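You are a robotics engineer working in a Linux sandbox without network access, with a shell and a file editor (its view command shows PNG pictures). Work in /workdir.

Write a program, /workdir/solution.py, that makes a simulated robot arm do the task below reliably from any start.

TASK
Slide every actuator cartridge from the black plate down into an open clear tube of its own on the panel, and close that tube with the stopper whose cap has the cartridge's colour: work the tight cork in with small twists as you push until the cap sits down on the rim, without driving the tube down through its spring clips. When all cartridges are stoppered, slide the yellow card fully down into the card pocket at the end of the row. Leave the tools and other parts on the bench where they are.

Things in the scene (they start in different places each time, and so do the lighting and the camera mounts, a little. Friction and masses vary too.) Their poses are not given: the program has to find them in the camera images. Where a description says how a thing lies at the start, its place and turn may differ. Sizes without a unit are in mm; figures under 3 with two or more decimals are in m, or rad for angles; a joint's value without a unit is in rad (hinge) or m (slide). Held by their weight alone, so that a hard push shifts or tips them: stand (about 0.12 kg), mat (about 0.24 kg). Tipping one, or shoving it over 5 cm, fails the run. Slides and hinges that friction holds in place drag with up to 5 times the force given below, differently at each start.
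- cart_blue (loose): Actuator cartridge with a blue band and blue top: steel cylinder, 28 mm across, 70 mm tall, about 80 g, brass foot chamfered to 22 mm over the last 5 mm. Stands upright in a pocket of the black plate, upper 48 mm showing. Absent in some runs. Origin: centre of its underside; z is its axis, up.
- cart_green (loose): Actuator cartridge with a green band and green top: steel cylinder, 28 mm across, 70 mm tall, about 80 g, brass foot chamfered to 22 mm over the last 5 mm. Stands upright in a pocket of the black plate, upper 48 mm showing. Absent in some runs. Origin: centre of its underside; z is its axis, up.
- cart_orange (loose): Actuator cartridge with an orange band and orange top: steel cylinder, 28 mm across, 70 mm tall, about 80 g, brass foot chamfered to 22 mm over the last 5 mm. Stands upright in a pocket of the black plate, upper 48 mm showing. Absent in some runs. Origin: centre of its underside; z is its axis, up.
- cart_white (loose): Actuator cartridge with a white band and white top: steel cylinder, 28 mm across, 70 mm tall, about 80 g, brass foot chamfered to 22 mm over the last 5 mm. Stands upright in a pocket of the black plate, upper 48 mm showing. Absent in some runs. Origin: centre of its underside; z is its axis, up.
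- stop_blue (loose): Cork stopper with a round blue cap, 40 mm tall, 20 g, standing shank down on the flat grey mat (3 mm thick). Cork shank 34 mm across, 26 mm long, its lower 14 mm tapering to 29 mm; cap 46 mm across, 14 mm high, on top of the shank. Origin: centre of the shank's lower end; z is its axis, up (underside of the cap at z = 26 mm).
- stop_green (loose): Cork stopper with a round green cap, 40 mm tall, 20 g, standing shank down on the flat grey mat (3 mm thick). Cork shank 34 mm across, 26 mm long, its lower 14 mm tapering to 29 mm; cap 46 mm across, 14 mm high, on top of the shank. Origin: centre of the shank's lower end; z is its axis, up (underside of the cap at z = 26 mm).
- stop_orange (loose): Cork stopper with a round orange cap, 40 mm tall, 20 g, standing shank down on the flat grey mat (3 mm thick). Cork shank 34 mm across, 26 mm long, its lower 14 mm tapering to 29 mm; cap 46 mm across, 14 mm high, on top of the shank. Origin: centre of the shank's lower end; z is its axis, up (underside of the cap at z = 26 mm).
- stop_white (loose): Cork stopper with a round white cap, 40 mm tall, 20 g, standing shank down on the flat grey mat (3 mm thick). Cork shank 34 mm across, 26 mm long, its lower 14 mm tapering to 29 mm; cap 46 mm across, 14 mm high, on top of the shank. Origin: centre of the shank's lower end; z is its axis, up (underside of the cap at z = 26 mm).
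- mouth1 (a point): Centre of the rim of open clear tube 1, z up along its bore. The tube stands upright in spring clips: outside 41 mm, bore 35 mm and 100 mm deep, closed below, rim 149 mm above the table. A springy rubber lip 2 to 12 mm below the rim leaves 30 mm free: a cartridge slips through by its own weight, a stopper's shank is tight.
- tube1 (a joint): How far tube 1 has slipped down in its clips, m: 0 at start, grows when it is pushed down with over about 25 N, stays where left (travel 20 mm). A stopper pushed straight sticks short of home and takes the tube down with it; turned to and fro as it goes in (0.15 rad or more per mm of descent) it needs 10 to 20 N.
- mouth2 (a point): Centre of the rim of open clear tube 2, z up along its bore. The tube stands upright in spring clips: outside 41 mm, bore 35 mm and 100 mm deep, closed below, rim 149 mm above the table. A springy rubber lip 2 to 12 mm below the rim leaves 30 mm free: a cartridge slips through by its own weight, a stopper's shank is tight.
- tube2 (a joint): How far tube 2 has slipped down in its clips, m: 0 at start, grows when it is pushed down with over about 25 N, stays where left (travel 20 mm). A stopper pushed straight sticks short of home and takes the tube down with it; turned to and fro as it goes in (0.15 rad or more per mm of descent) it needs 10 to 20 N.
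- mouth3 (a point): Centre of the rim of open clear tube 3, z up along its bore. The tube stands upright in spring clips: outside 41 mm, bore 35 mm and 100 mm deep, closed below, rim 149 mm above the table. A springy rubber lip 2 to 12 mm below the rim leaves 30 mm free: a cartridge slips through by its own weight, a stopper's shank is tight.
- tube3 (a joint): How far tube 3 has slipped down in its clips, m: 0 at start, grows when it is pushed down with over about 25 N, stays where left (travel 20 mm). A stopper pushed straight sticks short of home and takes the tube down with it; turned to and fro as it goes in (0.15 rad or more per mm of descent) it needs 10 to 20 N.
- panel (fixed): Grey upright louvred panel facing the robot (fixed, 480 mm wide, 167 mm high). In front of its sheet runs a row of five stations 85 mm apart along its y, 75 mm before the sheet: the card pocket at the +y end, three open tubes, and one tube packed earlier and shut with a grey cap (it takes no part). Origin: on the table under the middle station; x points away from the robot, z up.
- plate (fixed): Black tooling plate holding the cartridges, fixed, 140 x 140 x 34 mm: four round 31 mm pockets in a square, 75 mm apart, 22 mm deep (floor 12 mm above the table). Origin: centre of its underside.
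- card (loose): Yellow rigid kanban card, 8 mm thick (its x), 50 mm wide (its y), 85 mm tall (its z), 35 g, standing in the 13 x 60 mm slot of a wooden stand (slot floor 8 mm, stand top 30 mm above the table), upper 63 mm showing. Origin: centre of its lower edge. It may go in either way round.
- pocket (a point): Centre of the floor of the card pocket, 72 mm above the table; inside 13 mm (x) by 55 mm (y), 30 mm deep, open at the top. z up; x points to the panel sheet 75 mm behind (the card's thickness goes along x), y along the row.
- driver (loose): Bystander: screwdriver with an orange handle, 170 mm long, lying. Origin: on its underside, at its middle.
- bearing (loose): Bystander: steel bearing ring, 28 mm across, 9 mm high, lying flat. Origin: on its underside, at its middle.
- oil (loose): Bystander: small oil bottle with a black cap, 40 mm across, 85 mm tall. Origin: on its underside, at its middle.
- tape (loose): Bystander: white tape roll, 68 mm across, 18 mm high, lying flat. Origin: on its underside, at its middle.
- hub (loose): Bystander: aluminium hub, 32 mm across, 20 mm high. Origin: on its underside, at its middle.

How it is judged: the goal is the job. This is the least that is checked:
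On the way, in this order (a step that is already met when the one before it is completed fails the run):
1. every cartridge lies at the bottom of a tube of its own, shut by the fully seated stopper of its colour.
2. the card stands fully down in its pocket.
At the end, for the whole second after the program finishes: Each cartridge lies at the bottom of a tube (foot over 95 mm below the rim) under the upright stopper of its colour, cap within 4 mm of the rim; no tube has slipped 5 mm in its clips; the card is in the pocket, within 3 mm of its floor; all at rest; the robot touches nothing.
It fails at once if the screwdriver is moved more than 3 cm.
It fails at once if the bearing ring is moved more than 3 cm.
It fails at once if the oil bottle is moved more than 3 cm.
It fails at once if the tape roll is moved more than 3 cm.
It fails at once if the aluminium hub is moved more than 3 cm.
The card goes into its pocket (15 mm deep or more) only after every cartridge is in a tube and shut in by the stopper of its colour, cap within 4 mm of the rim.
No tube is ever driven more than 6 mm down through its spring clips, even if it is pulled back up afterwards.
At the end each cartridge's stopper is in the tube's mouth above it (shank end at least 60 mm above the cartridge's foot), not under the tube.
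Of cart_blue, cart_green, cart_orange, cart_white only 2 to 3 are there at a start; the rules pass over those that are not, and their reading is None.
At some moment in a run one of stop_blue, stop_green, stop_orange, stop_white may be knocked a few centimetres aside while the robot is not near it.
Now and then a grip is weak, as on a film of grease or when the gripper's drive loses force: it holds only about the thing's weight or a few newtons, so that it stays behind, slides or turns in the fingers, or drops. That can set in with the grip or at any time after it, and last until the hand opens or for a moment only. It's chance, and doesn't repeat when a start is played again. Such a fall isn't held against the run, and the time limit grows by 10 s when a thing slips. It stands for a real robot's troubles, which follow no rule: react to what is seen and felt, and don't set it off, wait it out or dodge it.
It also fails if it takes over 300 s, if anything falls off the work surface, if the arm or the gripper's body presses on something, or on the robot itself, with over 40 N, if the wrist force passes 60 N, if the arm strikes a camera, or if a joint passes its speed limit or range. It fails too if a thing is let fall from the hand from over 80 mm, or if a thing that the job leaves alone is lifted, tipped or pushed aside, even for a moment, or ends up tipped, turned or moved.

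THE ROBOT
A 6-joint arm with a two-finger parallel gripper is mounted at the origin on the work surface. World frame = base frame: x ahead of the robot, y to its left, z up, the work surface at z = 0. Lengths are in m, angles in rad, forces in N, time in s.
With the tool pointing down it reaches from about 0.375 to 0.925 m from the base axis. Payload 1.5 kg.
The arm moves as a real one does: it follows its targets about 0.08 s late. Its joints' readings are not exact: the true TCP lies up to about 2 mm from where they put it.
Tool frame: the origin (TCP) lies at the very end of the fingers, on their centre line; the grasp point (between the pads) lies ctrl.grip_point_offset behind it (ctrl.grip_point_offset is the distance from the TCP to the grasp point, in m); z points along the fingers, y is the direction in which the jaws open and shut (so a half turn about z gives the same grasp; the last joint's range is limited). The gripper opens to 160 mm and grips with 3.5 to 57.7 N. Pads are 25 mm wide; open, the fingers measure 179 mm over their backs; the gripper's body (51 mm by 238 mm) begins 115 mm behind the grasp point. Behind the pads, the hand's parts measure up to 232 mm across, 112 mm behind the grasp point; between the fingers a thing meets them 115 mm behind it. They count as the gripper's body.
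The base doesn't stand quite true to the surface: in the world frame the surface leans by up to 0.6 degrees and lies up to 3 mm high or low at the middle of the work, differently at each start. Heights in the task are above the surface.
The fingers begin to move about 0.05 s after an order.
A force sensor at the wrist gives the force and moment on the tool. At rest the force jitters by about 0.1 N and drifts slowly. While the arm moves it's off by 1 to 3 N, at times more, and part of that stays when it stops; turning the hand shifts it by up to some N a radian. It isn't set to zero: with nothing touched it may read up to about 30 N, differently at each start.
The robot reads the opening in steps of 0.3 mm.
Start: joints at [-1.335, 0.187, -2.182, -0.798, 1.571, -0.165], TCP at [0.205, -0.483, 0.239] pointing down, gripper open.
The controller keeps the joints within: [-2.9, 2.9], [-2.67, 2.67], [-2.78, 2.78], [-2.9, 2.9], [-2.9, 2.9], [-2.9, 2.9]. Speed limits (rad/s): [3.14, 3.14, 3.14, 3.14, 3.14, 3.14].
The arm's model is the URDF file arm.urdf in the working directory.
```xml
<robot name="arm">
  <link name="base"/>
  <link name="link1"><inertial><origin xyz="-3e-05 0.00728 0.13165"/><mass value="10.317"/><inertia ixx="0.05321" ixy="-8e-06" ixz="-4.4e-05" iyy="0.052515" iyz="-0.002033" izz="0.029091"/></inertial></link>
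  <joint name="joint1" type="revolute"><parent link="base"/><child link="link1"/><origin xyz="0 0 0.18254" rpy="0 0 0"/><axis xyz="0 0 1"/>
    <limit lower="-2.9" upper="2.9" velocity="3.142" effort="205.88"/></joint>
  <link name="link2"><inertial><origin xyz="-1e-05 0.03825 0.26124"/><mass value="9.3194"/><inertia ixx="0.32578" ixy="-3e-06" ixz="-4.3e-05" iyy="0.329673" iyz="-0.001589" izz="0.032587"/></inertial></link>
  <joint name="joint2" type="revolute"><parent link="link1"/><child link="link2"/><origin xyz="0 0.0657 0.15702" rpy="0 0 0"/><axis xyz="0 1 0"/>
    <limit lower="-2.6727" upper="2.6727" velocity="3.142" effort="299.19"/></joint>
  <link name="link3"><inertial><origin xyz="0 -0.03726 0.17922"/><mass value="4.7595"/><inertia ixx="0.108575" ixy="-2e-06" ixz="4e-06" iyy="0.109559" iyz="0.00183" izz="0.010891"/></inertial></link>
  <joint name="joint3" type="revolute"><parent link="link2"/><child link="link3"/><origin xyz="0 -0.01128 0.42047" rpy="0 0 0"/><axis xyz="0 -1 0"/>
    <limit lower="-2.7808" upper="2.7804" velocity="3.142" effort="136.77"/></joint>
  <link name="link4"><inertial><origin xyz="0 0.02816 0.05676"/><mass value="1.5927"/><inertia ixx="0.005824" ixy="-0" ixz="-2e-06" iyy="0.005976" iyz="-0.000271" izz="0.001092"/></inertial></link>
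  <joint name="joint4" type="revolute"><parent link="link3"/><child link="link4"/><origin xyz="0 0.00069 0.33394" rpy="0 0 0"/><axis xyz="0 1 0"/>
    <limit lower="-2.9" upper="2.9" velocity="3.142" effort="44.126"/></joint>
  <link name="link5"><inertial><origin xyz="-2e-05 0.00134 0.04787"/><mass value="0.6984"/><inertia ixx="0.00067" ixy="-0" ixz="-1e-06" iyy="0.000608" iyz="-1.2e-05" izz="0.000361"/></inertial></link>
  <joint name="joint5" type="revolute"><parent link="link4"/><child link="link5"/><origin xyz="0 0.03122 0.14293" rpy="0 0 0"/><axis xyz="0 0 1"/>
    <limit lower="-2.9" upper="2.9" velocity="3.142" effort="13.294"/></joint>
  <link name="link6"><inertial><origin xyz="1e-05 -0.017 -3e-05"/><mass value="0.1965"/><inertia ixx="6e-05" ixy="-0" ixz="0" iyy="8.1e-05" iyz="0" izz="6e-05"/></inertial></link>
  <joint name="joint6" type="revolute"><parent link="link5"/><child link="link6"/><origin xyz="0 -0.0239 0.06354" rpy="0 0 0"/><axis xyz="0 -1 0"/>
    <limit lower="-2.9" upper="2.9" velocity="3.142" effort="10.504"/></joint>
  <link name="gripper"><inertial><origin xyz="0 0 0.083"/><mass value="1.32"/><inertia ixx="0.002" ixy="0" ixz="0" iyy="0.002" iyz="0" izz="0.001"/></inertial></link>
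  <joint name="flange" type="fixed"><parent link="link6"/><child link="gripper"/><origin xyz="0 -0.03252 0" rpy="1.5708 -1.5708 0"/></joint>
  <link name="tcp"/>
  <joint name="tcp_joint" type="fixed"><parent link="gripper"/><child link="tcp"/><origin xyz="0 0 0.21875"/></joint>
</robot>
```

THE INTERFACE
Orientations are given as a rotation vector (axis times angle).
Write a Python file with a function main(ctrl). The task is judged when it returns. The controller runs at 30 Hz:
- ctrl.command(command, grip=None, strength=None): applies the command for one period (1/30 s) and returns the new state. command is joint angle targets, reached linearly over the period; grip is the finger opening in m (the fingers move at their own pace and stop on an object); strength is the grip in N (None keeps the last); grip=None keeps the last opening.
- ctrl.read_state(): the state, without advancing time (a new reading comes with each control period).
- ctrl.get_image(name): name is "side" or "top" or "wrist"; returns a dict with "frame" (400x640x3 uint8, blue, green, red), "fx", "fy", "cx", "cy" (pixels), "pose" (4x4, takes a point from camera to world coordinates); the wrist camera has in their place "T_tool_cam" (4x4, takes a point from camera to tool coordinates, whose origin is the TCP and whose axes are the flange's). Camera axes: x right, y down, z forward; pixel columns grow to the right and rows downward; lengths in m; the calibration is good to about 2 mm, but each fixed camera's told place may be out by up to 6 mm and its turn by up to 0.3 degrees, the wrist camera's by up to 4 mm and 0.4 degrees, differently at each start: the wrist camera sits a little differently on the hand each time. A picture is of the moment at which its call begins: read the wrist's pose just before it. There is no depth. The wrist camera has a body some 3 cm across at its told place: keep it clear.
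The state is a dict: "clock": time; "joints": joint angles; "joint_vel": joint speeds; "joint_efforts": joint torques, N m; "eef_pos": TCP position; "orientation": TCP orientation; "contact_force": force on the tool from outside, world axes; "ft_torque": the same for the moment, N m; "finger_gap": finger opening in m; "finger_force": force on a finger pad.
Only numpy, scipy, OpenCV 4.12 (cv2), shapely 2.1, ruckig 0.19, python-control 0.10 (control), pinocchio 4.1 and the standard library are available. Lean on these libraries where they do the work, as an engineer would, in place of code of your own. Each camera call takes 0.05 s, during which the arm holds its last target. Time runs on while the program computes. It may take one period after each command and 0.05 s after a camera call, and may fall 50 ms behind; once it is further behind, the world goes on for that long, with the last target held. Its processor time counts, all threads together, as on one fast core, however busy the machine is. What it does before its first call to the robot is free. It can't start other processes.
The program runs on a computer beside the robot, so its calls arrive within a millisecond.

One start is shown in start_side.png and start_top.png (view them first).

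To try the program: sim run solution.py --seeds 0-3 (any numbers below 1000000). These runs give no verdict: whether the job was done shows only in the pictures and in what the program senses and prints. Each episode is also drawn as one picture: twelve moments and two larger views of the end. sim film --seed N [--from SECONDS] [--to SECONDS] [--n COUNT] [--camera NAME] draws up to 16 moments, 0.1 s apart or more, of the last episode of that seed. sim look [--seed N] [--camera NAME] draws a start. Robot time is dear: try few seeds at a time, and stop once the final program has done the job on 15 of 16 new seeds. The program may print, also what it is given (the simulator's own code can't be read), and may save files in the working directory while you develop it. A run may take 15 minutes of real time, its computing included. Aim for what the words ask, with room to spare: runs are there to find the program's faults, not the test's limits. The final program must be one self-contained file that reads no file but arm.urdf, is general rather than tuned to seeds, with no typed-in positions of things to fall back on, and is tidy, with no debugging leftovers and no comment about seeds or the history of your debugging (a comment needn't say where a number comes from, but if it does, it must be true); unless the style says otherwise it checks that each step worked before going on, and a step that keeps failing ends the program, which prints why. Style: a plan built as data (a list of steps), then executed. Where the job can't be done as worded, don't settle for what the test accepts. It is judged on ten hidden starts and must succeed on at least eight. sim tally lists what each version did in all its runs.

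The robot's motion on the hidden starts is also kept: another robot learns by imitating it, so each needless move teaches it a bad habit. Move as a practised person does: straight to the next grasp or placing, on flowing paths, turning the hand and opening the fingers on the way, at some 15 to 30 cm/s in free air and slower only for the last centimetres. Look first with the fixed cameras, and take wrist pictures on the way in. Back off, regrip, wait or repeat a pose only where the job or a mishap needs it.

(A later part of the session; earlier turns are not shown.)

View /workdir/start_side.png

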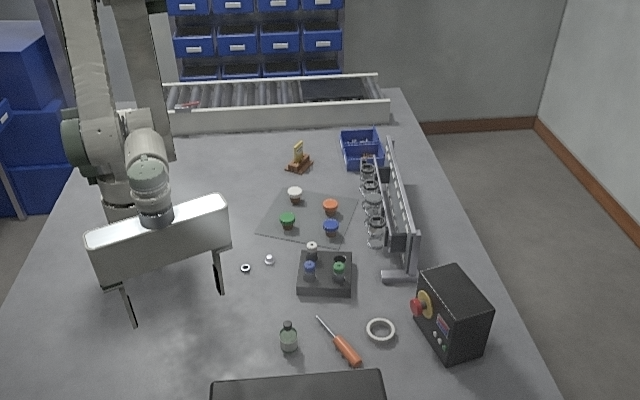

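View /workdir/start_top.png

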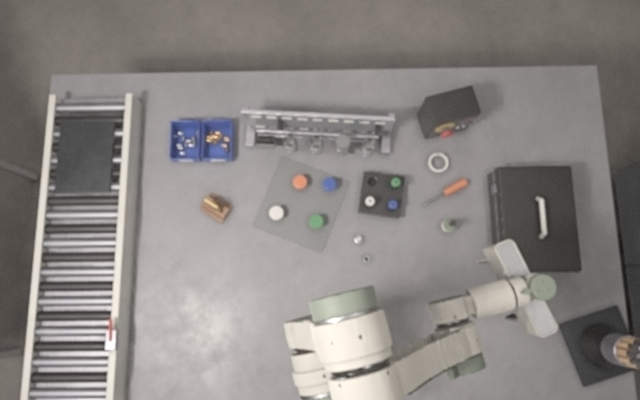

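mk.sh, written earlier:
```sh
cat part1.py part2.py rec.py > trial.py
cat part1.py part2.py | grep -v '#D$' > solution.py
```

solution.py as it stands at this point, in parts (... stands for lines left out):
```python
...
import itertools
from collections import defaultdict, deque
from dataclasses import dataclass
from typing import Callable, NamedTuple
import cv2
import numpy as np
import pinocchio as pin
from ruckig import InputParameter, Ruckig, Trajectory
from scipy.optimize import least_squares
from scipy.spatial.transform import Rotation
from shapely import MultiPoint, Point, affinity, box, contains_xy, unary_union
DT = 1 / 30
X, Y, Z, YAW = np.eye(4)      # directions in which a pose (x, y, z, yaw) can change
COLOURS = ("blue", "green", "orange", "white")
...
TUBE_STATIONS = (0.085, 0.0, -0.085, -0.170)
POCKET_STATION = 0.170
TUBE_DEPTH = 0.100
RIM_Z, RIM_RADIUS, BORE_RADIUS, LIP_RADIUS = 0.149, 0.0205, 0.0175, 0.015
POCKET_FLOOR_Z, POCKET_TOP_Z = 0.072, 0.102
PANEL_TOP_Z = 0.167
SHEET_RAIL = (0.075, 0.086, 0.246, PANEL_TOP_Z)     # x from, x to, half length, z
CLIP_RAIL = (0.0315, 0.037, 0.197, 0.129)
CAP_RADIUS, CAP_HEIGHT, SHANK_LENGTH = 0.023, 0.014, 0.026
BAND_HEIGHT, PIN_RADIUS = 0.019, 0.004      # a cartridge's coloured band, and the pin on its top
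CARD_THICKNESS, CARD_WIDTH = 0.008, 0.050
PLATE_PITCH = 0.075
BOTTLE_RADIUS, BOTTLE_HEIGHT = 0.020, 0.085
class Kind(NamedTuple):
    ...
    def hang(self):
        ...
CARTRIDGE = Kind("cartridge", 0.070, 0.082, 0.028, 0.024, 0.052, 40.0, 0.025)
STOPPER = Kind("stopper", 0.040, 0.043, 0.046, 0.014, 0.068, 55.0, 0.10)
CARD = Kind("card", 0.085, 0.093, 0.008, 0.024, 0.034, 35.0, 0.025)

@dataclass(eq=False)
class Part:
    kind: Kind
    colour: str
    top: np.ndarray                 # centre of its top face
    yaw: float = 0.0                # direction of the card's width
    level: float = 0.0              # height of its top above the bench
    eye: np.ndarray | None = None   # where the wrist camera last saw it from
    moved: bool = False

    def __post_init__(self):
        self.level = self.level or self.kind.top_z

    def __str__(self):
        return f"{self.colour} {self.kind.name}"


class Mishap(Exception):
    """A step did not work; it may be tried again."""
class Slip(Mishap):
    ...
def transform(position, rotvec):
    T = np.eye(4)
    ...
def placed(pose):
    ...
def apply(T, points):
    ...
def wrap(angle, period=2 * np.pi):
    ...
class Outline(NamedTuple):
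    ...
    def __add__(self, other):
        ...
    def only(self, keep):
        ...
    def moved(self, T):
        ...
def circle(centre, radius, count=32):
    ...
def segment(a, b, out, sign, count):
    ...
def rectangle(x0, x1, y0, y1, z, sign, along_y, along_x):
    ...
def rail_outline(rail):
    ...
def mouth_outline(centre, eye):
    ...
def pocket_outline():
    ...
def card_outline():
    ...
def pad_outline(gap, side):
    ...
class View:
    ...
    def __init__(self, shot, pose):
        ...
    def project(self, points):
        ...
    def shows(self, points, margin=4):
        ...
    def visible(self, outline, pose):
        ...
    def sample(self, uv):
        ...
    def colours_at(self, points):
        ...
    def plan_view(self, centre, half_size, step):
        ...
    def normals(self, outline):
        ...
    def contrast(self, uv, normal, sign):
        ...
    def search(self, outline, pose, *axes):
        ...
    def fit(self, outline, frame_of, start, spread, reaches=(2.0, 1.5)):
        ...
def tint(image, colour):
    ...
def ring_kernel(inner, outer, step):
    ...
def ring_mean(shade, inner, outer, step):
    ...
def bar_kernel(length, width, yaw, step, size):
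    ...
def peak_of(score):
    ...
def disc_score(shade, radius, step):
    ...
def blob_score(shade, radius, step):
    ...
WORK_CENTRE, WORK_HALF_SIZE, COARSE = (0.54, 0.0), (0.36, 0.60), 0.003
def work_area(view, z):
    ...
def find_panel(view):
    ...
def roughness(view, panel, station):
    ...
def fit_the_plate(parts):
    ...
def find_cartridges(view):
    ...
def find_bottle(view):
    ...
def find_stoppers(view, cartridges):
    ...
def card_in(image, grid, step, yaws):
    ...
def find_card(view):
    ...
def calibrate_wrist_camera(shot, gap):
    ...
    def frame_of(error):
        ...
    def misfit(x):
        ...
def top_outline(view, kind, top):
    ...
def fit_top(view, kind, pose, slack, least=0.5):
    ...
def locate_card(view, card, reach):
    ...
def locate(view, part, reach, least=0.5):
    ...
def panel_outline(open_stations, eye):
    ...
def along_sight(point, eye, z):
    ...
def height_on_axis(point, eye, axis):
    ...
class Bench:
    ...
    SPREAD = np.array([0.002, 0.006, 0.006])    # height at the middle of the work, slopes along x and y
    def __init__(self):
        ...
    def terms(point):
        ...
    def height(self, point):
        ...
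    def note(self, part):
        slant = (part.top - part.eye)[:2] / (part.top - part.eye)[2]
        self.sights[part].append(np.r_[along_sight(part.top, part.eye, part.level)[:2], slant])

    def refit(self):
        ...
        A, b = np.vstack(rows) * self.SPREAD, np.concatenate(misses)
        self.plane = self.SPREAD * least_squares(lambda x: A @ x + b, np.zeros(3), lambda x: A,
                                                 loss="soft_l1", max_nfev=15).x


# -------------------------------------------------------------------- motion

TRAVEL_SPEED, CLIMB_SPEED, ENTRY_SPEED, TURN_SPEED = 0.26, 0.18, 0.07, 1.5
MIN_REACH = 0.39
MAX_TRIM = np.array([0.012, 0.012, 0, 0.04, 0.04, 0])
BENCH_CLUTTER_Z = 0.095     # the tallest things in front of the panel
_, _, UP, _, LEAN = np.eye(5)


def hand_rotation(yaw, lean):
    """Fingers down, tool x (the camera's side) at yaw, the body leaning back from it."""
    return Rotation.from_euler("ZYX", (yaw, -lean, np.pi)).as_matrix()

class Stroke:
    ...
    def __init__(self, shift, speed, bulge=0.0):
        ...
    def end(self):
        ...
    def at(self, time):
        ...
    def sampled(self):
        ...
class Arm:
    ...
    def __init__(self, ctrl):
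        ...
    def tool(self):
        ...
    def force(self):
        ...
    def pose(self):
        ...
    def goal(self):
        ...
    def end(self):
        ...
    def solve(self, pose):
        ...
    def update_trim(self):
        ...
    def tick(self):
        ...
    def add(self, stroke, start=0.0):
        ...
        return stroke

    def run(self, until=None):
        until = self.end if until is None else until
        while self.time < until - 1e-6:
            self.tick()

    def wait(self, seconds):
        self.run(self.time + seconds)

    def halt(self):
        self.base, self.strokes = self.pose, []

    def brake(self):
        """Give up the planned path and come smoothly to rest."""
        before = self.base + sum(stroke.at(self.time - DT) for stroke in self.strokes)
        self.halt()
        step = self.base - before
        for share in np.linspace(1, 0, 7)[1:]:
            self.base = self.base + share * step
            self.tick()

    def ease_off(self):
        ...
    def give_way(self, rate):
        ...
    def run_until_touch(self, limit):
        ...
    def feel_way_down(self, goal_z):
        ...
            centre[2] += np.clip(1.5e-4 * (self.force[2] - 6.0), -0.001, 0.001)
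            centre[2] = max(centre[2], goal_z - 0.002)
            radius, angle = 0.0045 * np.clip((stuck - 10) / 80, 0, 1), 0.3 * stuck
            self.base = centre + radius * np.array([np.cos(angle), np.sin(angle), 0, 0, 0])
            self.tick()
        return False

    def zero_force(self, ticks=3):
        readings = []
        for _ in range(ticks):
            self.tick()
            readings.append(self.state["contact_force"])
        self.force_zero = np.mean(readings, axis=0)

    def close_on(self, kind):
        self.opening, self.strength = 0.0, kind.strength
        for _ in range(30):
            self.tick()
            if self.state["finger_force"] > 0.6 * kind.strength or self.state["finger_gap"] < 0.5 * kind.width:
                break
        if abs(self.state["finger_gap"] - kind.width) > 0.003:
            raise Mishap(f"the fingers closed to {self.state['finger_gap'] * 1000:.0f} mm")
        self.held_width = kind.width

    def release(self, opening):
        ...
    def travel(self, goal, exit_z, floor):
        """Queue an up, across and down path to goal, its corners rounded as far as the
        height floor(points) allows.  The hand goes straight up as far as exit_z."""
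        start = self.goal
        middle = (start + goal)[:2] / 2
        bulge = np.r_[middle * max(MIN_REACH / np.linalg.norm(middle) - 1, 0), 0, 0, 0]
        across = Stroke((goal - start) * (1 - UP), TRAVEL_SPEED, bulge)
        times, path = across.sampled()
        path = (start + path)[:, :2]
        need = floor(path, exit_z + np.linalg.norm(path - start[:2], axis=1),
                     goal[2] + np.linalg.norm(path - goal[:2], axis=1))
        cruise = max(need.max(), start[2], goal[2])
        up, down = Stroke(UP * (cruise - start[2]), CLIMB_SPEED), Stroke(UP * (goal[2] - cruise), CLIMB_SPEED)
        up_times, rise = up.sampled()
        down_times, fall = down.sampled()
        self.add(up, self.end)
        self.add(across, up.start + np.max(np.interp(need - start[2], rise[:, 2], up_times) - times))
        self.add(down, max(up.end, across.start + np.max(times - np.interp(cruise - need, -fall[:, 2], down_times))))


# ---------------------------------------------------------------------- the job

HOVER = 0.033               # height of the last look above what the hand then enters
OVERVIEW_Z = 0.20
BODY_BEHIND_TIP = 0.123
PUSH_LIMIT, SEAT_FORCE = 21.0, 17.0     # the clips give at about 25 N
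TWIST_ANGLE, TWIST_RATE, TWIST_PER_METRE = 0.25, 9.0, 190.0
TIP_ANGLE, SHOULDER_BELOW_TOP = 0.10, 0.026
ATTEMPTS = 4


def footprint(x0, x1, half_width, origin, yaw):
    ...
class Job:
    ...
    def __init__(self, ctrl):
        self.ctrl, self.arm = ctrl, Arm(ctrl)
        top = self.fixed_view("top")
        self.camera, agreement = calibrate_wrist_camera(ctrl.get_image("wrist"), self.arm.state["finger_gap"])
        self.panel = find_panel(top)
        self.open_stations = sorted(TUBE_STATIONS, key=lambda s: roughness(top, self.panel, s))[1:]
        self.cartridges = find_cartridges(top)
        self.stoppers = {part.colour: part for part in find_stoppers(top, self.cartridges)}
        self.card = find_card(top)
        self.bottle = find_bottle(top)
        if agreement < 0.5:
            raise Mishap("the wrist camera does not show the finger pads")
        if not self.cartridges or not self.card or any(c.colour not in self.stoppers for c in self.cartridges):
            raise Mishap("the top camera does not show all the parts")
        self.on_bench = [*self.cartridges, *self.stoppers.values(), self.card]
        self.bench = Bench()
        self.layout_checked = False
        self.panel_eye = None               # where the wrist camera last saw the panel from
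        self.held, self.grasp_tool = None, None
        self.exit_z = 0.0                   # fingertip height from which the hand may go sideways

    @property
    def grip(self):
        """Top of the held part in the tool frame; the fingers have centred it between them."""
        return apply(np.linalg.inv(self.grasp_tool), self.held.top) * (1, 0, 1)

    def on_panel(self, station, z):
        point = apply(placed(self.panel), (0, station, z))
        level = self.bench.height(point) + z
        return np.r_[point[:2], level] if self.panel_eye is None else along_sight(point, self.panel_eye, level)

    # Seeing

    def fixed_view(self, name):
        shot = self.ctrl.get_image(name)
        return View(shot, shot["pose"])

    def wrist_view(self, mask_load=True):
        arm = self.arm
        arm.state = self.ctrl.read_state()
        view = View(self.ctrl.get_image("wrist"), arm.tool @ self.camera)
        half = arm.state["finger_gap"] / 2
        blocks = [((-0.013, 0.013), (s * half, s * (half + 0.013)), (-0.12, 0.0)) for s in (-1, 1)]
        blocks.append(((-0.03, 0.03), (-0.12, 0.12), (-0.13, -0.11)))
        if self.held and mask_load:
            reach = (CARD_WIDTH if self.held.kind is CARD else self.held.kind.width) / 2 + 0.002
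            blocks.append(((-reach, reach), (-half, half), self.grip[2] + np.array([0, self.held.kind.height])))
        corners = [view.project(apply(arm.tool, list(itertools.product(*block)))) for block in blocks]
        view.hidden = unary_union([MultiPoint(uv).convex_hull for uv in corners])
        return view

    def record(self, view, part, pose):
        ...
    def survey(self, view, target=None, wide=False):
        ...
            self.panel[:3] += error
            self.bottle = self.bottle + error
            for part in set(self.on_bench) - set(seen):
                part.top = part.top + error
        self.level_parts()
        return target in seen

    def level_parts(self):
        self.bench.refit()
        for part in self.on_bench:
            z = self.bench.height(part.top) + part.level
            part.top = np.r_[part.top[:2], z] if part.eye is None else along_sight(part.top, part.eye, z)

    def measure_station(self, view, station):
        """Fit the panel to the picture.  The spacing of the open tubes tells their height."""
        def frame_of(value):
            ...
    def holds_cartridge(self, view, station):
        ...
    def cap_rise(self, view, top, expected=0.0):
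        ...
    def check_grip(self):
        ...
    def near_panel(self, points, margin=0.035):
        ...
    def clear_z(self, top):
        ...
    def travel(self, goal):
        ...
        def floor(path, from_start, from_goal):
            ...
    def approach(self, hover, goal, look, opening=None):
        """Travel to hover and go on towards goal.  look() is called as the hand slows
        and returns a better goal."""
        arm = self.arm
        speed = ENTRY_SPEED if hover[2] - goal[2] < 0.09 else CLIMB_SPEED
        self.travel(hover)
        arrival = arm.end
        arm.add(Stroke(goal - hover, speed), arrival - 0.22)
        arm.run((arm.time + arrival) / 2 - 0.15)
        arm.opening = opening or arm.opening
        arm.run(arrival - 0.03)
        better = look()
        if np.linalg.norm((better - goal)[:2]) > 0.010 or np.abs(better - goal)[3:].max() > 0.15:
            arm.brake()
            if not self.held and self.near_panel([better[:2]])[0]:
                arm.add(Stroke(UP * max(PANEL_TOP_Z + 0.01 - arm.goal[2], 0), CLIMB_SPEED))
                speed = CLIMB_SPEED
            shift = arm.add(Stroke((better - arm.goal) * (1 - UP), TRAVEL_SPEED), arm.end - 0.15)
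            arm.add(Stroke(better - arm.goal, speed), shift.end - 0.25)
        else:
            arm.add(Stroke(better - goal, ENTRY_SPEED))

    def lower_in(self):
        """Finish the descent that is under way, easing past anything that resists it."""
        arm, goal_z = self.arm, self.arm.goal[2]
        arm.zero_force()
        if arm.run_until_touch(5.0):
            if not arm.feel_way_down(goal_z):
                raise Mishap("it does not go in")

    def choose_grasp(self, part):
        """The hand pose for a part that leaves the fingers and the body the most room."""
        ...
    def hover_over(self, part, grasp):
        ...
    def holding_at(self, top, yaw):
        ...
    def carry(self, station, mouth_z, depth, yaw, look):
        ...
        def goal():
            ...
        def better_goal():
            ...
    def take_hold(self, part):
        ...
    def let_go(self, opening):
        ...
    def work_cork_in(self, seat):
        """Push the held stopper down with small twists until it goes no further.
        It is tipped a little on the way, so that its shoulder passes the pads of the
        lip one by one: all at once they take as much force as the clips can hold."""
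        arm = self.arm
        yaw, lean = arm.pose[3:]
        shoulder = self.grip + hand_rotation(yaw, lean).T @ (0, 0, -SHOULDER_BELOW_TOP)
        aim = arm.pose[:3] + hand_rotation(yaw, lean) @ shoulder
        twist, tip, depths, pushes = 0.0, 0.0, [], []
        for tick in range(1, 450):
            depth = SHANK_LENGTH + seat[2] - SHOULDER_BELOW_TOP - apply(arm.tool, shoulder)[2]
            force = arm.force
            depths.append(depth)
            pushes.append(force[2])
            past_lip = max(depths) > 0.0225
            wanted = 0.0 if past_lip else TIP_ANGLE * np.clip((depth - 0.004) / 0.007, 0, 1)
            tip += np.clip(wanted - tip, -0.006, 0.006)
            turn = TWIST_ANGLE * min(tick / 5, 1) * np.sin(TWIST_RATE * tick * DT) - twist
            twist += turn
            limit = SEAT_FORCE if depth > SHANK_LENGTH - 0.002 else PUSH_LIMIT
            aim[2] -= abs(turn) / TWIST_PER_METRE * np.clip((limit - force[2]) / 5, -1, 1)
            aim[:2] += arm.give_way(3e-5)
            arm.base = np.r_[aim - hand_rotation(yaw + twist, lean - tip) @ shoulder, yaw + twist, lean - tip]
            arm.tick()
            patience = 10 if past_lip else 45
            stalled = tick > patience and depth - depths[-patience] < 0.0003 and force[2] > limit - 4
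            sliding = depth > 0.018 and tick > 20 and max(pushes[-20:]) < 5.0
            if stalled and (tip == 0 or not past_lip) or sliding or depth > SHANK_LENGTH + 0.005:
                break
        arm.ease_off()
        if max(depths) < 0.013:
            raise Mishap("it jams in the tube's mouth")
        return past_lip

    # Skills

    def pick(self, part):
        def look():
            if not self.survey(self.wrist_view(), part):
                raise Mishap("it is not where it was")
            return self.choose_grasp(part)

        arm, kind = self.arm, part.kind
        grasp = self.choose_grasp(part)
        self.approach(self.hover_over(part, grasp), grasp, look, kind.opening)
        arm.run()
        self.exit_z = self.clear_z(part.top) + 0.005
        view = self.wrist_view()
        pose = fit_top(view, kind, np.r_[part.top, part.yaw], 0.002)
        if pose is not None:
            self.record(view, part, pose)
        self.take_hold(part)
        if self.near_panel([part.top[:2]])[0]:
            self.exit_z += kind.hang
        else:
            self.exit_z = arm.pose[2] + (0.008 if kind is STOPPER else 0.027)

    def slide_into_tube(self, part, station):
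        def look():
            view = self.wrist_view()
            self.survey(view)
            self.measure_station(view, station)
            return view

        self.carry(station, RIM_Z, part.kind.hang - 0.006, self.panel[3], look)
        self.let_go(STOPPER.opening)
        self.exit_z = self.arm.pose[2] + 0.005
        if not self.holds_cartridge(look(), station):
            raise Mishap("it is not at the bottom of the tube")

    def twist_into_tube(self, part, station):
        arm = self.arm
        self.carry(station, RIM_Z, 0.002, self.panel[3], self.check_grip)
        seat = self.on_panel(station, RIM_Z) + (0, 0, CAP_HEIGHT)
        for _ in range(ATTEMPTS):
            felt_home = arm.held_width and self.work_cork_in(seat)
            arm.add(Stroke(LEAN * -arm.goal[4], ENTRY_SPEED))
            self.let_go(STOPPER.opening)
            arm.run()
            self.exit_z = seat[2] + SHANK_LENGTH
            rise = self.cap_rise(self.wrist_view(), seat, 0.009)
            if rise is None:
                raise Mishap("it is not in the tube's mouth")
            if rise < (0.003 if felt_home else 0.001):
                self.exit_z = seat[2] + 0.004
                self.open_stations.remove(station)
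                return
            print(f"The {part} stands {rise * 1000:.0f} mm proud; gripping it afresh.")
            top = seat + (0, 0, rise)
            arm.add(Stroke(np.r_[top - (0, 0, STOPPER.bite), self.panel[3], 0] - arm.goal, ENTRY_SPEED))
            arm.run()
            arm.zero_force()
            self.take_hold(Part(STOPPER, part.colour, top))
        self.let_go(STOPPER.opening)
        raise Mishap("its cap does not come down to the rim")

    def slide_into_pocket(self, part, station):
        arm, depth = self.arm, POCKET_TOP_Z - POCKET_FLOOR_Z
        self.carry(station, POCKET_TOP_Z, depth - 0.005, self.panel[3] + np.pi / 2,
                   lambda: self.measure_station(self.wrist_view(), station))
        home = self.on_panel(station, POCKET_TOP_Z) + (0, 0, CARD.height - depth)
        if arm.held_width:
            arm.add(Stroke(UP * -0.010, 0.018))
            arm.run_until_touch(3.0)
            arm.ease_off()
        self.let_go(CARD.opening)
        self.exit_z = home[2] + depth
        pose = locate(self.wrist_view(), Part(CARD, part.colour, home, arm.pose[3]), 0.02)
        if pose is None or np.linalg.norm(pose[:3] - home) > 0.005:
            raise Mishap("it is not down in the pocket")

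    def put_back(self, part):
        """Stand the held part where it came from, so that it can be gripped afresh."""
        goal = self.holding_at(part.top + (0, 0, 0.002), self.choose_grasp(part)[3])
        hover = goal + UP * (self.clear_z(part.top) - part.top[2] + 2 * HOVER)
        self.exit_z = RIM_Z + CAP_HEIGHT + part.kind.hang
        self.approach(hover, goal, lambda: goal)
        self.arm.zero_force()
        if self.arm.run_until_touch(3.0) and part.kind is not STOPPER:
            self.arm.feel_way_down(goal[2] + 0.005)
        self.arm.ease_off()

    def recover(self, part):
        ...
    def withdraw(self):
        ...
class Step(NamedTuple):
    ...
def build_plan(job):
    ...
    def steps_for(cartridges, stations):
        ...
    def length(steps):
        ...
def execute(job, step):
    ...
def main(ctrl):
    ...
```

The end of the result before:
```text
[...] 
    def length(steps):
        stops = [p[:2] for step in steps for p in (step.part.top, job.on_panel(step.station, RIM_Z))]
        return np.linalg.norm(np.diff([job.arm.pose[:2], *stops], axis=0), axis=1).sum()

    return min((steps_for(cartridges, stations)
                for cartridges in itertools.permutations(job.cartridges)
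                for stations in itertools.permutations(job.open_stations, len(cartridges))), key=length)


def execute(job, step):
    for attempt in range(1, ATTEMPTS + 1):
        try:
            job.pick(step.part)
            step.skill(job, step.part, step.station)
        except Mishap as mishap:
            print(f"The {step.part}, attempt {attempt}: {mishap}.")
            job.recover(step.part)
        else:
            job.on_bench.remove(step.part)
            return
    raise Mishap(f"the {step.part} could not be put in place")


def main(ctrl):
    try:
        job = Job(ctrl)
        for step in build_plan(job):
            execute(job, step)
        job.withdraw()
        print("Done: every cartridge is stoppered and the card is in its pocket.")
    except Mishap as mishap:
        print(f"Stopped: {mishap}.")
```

```bash
cd /workdir && python3 - <<'E'
a=open('part1.py').read(); b=open('part2.py').read()
def rep(s,o,n):
    assert s.count(o)==1,(s.count(o),o); return s.replace(o,n)
a=rep(a,"    level: float = 0.0              # height of its top above the bench\n","")
a=rep(a,'''    moved: bool = False

    def __post_init__(self):
        self.level = self.level or self.kind.top_z
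''','''    moved: bool = False             # if so, its sightings say nothing about the bench
''')
a=rep(a,"part.eye, part.level)","part.eye, part.kind.top_z)")
b=rep(b,"+ part.level","+ part.kind.top_z")
b=rep(b,"0.26, 0.18, 0.07, 1.5","0.25, 0.17, 0.07, 1.5")
b=rep(b,'''    def wait(self, seconds):
        self.run(self.time + seconds)

''','')
b=rep(b,'''        top = self.fixed_view("top")
''','''        shot = ctrl.get_image("top")
        top = View(shot, shot["pose"])
''')
b=rep(b,'''    def fixed_view(self, name):
        shot = self.ctrl.get_image(name)
        return View(shot, shot["pose"])

    def wrist_view(self, mask_load=True):
''','''    def wrist_view(self, mask_load=True):
        """A wrist picture in which the hand, and the part it holds, are marked as hiding the scene."""
''')
b=rep(b,'''            self.tick()
            if self.state["finger_force"] > 0.6 * kind.strength or self.state["finger_gap"] < 0.5 * kind.width:
                break
''','''            before = self.state["finger_gap"]
            self.tick()
            gap = self.state["finger_gap"]
            if gap < 0.5 * kind.width or (self.state["finger_force"] > 1.0 and before - gap < 0.0005):
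                break
''')
b=rep(b,'''        if abs(self.state["finger_gap"] - kind.width) > 0.003:
            raise Mishap(f"the fingers closed to {self.state['finger_gap'] * 1000:.0f} mm")''','''        if abs(gap - kind.width) > 0.003:
            raise Mishap(f"the fingers closed to {gap * 1000:.0f} mm")''')
b=rep(b,'''    def zero_force(self, ticks=3):
        readings = []
        for _ in range(ticks):''','''    def zero_force(self):
        readings = []
        for _ in range(3):''')
b=rep(b,'''        if arm.run_until_touch(5.0):
            print(" touch", (arm.tool[2, 3] - goal_z) * 1e3, arm.force); xy = arm.tool[:2, 3] #D
            if not arm.feel_way_down(goal_z):
                raise Mishap("it does not go in")
            print(" felt", (arm.tool[:2, 3] - xy) * 1e3) #D
''','''        if arm.run_until_touch(5.0) and not arm.feel_way_down(goal_z):
            raise Mishap("it does not go in")
''')
b=rep(b,'''        self.add(down, max(up.end, across.start + np.max(times - np.interp(cruise - need, -fall[:, 2], down_times))))
''','''        earliest = across.start + np.max(times - np.interp(cruise - need, -fall[:, 2], down_times))
        self.add(down, max(up.end, earliest))
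''')
b=rep(b,'''        self.exit_z = 0.0                   # fingertip''','''        self.exit_z = 0.0                   # fingertip''')
b=rep(b,'''    def on_panel(self, station, z):
''','''    def on_panel(self, station, z):
        """The point of a station that is this high above the bench."""
''')
b=rep(b,'''    def level_parts(self):
''','''    def level_parts(self):
        """Fit the bench's plane anew and move each part along its line of sight to stand on it."""
''')
b=rep(b,'''        """Push the held stopper down with small twists until it goes no further.
        It is tipped a little on the way, so that its shoulder passes the pads of the
        lip one by one: all at once they take as much force as the clips can hold."""''','''        """Push the held stopper down with small twists until it goes no further, and return
        whether it got past the lip.  It is tipped a little on the way, so that its shoulder
        passes the lip's pads one by one: all at once they take as much as the clips can hold."""''')
b=rep(b,"if stalled and (tip == 0 or not past_lip) or sliding","if (stalled and (tip == 0 or not past_lip)) or sliding")
b=rep(b,'''    def pick(self, part):
''','''    def pick(self, part):
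        """Grip a standing part from above, and note where it sits in the fingers."""
''')
b=rep(b,'''    def slide_into_tube(self, part, station):
''','''    def slide_into_tube(self, part, station):
        """Lower the held cartridge through the lip, let it slide down, and see that it has."""
''')
b=rep(b,'''    def twist_into_tube(self, part, station):
''','''    def twist_into_tube(self, part, station):
        """Work the held stopper in, and see that its cap sits on the rim."""
''')
b=rep(b,'''    def slide_into_pocket(self, part, station):
''','''    def slide_into_pocket(self, part, station):
        """Lower the held card to the pocket's floor, and see that it stands there."""
''')
b=rep(b,'''        self.approach(hover, goal, lambda: goal)''','''        self.approach(hover, goal, lambda: goal)''')
b=rep(b,'''        if np.linalg.norm((better - goal)[:2]) > 0.010 or np.abs(better - goal)[3:].max() > 0.15:
            arm.brake()
''','''        if np.linalg.norm((better - goal)[:2]) > 0.010 or np.abs(better - goal)[3:].max() > 0.15:
            arm.brake()     # too far off to correct on the way down
''')
b=rep(b,'''HOVER = 0.033               # height of the last look above what the hand then enters
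OVERVIEW_Z = 0.20
BODY_BEHIND_TIP = 0.123
''','''HOVER = 0.033               # height of the last look above what the hand then enters
OVERVIEW_Z = 0.20           # fingertip height when searching for a lost part
BODY_BEHIND_TIP = 0.123
''')
b=rep(b,"MIN_REACH = 0.39\n","MIN_REACH = 0.39            # paths bend outward to keep this far from the base\n")
b=rep(b,"_, _, UP, _, LEAN = np.eye(5)","UP, LEAN = np.eye(5)[[2, 4]]    # directions in which a hand pose (x, y, z, yaw, lean) can change")
open('part1.py','w').write(a); open('part2.py','w').write(b)
E
echo 'Arm.wait = lambda s, t: s.run(s.time + t)' >> inj.py
sh mk.sh; python3 -m py_compile solution.py; awk 'length>116{print FNR": "length}' solution.py
python3 - <<'E'
import ast,re
s=open('/workdir/solution.py').read(); t=ast.parse(s)
names=set()
for n in ast.walk(t):
    if isinstance(n,(ast.FunctionDef,ast.ClassDef)): names.add(n.name)
    if isinstance(n,ast.Name) and isinstance(n.ctx,ast.Store): names.add(n.id)
    if isinstance(n,ast.alias): names.add(n.asname or n.name)
print([n for n in names if len(re.findall(r'\b'+re.escape(n)+r'\b',s))<2])
for f in ast.walk(t):
    if isinstance(f,ast.FunctionDef):
        st={n.id for n in ast.walk(f) if isinstance(n,ast.Name) and isinstance(n.ctx,ast.Store)}|{a.arg for a in f.args.args}; ld={n.id for n in ast.walk(f) if isinstance(n,ast.Name) and isinstance(n.ctx,ast.Load)}
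        if st-ld-{'_','self'}: print(f.name,st-ld)
E
cat part1.py part2.py inj.py rec.py > exp.py; sim run exp.py --seeds 46 | grep -vE "close|station"| cut -c1-150
```

```text
['__add__', '__str__', 'main']
seed 46: ran (96.2 s, 0.23 s of it while the program computed)
  peaks (forces smoothed over 0.04 s; joint_speed as a share of its limit): {'wrist_N': 34.17, 'joint_speed': 0.75}
  printed:
    [3.8 #2] orange cartridge [-1.2   4.11 -0.  ]
    [5.0 #3] INJECT stay behind cartridge
    [5.5 #3] The orange cartridge, attempt 1: injected.
    [6.0 #4] orange cartridge [-0.12  1.44 -0.  ]
    [6.6 #5] orange cartridge [-1.27 -0.82 -0.  ]
    [10.3 #7] INJECT stuck
    [10.3 #7] The orange cartridge, attempt 2: injected.
    [14.1 #8] orange cartridge [-0.01  0.16 -0.  ]
    [14.9 #9] orange cartridge [ 0.1   0.21 -0.  ]
    [18.2 #11] INJECT slip over mouth
    [19.6 #12] pin 0.12
    [21.5 #13] orange stopper [ 1.05 -1.29 -0.  ]
    [22.6 #14] INJECT stay behind stopper
    [23.1 #14] The orange stopper, attempt 1: injected.
    [23.5 #15] orange stopper [-2.06  1.01 -0.  ]
    [24.0 #16] orange stopper [-0.16 -0.04 -0.  ]
    [27.2 #18]  cap [1.46 0.08 2.92] 0.84 -0.2
    [27.7 #18] INJECT stuck
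    [27.7 #18] The orange stopper, attempt 2: injected.
    [31.5 #19] orange stopper [ 0.4  -1.11  0.  ]
    [32.2 #20] orange stopper [ 0.83  0.49 -0.  ]
    [35.4 #22]  cap [1.81 0.18 3.24] 0.85 -0.6
    [35.4 #22] INJECT slip over mouth
    [36.6 #23]  cap [-0.02 -0.71 23.26] 0.48 23.5
    [36.6 #23] The orange stopper stands 23 mm proud; gripping it afresh.
    [40.9 #23]  depth 7.4 max 24 xy [-3.41 -1.12] (3.1,-1,0,2) (5,-3,-1,11) (6.7,-3,-1,17) (7,2,-2,17) (7.3,1,-1,19) (7.4,3,-1,18)
    [41.1 #23] The orange stopper, attempt 3: it jams in the tube's mouth.
    [44.6 #24] orange stopper [3.81 0.47 0.  ]
    [45.3 #25] orange stopper [ 0.6   0.38 -0.  ]
    [48.5 #27]  cap [1.76 0.15 3.63] 0.79 -0.1
    [54.1 #27]  depth 30.4 max 19 xy [-1.07 -0.18] (2.5,0,0,0) (6.6,1,-2,5) (12.3,5,0,2) (16.5,-4,0,10) (19.3,0,-1,11) (21.7,2,1,12) (27.8,4,-1,10)
    [54.6 #28]  cap [ 0.03  0.3  -0.46] 0.77 -0.7
    [56.4 #29] white cartridge [-2.61 -0.48 -0.  ]
    [61.1 #32] pin 0.12
    [63.3 #33] white stopper [-1.08 -0.76  0.  ]
    [66.6 #35]  cap [1.94 0.13 3.9 ] 0.87 -0.3
    [72.3 #35]  depth 30.9 max 21 xy [-1.98 -0.49] (2.5,0,0,0) (6.9,1,-1,3) (7.9,-3,-1,15) (16.2,-5,-1,11) (20,-4,-1,13) (22.9,5,0,7) (27.9,3,1,8) (30
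    [72.8 #36]  cap [-0.51 -0.09 -1.44] 0.79 -0.4
    [75.2 #37] yellow card [-1.93  3.37  0.  ]
    [76.4 #38] INJECT stay behind card
    [77.0 #38] The yellow card, attempt 1: injected.
    [77.4 #39] yellow card [-1.02 -1.76 -0.  ]
    [78.0 #40] yellow card [-0.29  1.43  0.  ]
    [82.2 #42] INJECT stuck
    [82.2 #42] The yellow card, attempt 2: injected.
    [86.4 #43] yellow card [-0.76  0.07  0.  ]
    [87.2 #44] yellow card [-0.49  1.63  0.  ]
    [90.9 #46] INJECT slip over mouth
    [92.3 #47]  card seen [-2.84  9.54 -0.  ]
    [92.3 #47] The yellow card, attempt 3: it is not down in the pocket.
    [94.8 #49] Stopped: the yellow card has fallen over or is out of sight.
    weak: gap 45 at 33.6-35.8 to 5 N
    rec 218763
seed 46 drawn, picture: /workdir/pics/film_72_46.png
1 run
```

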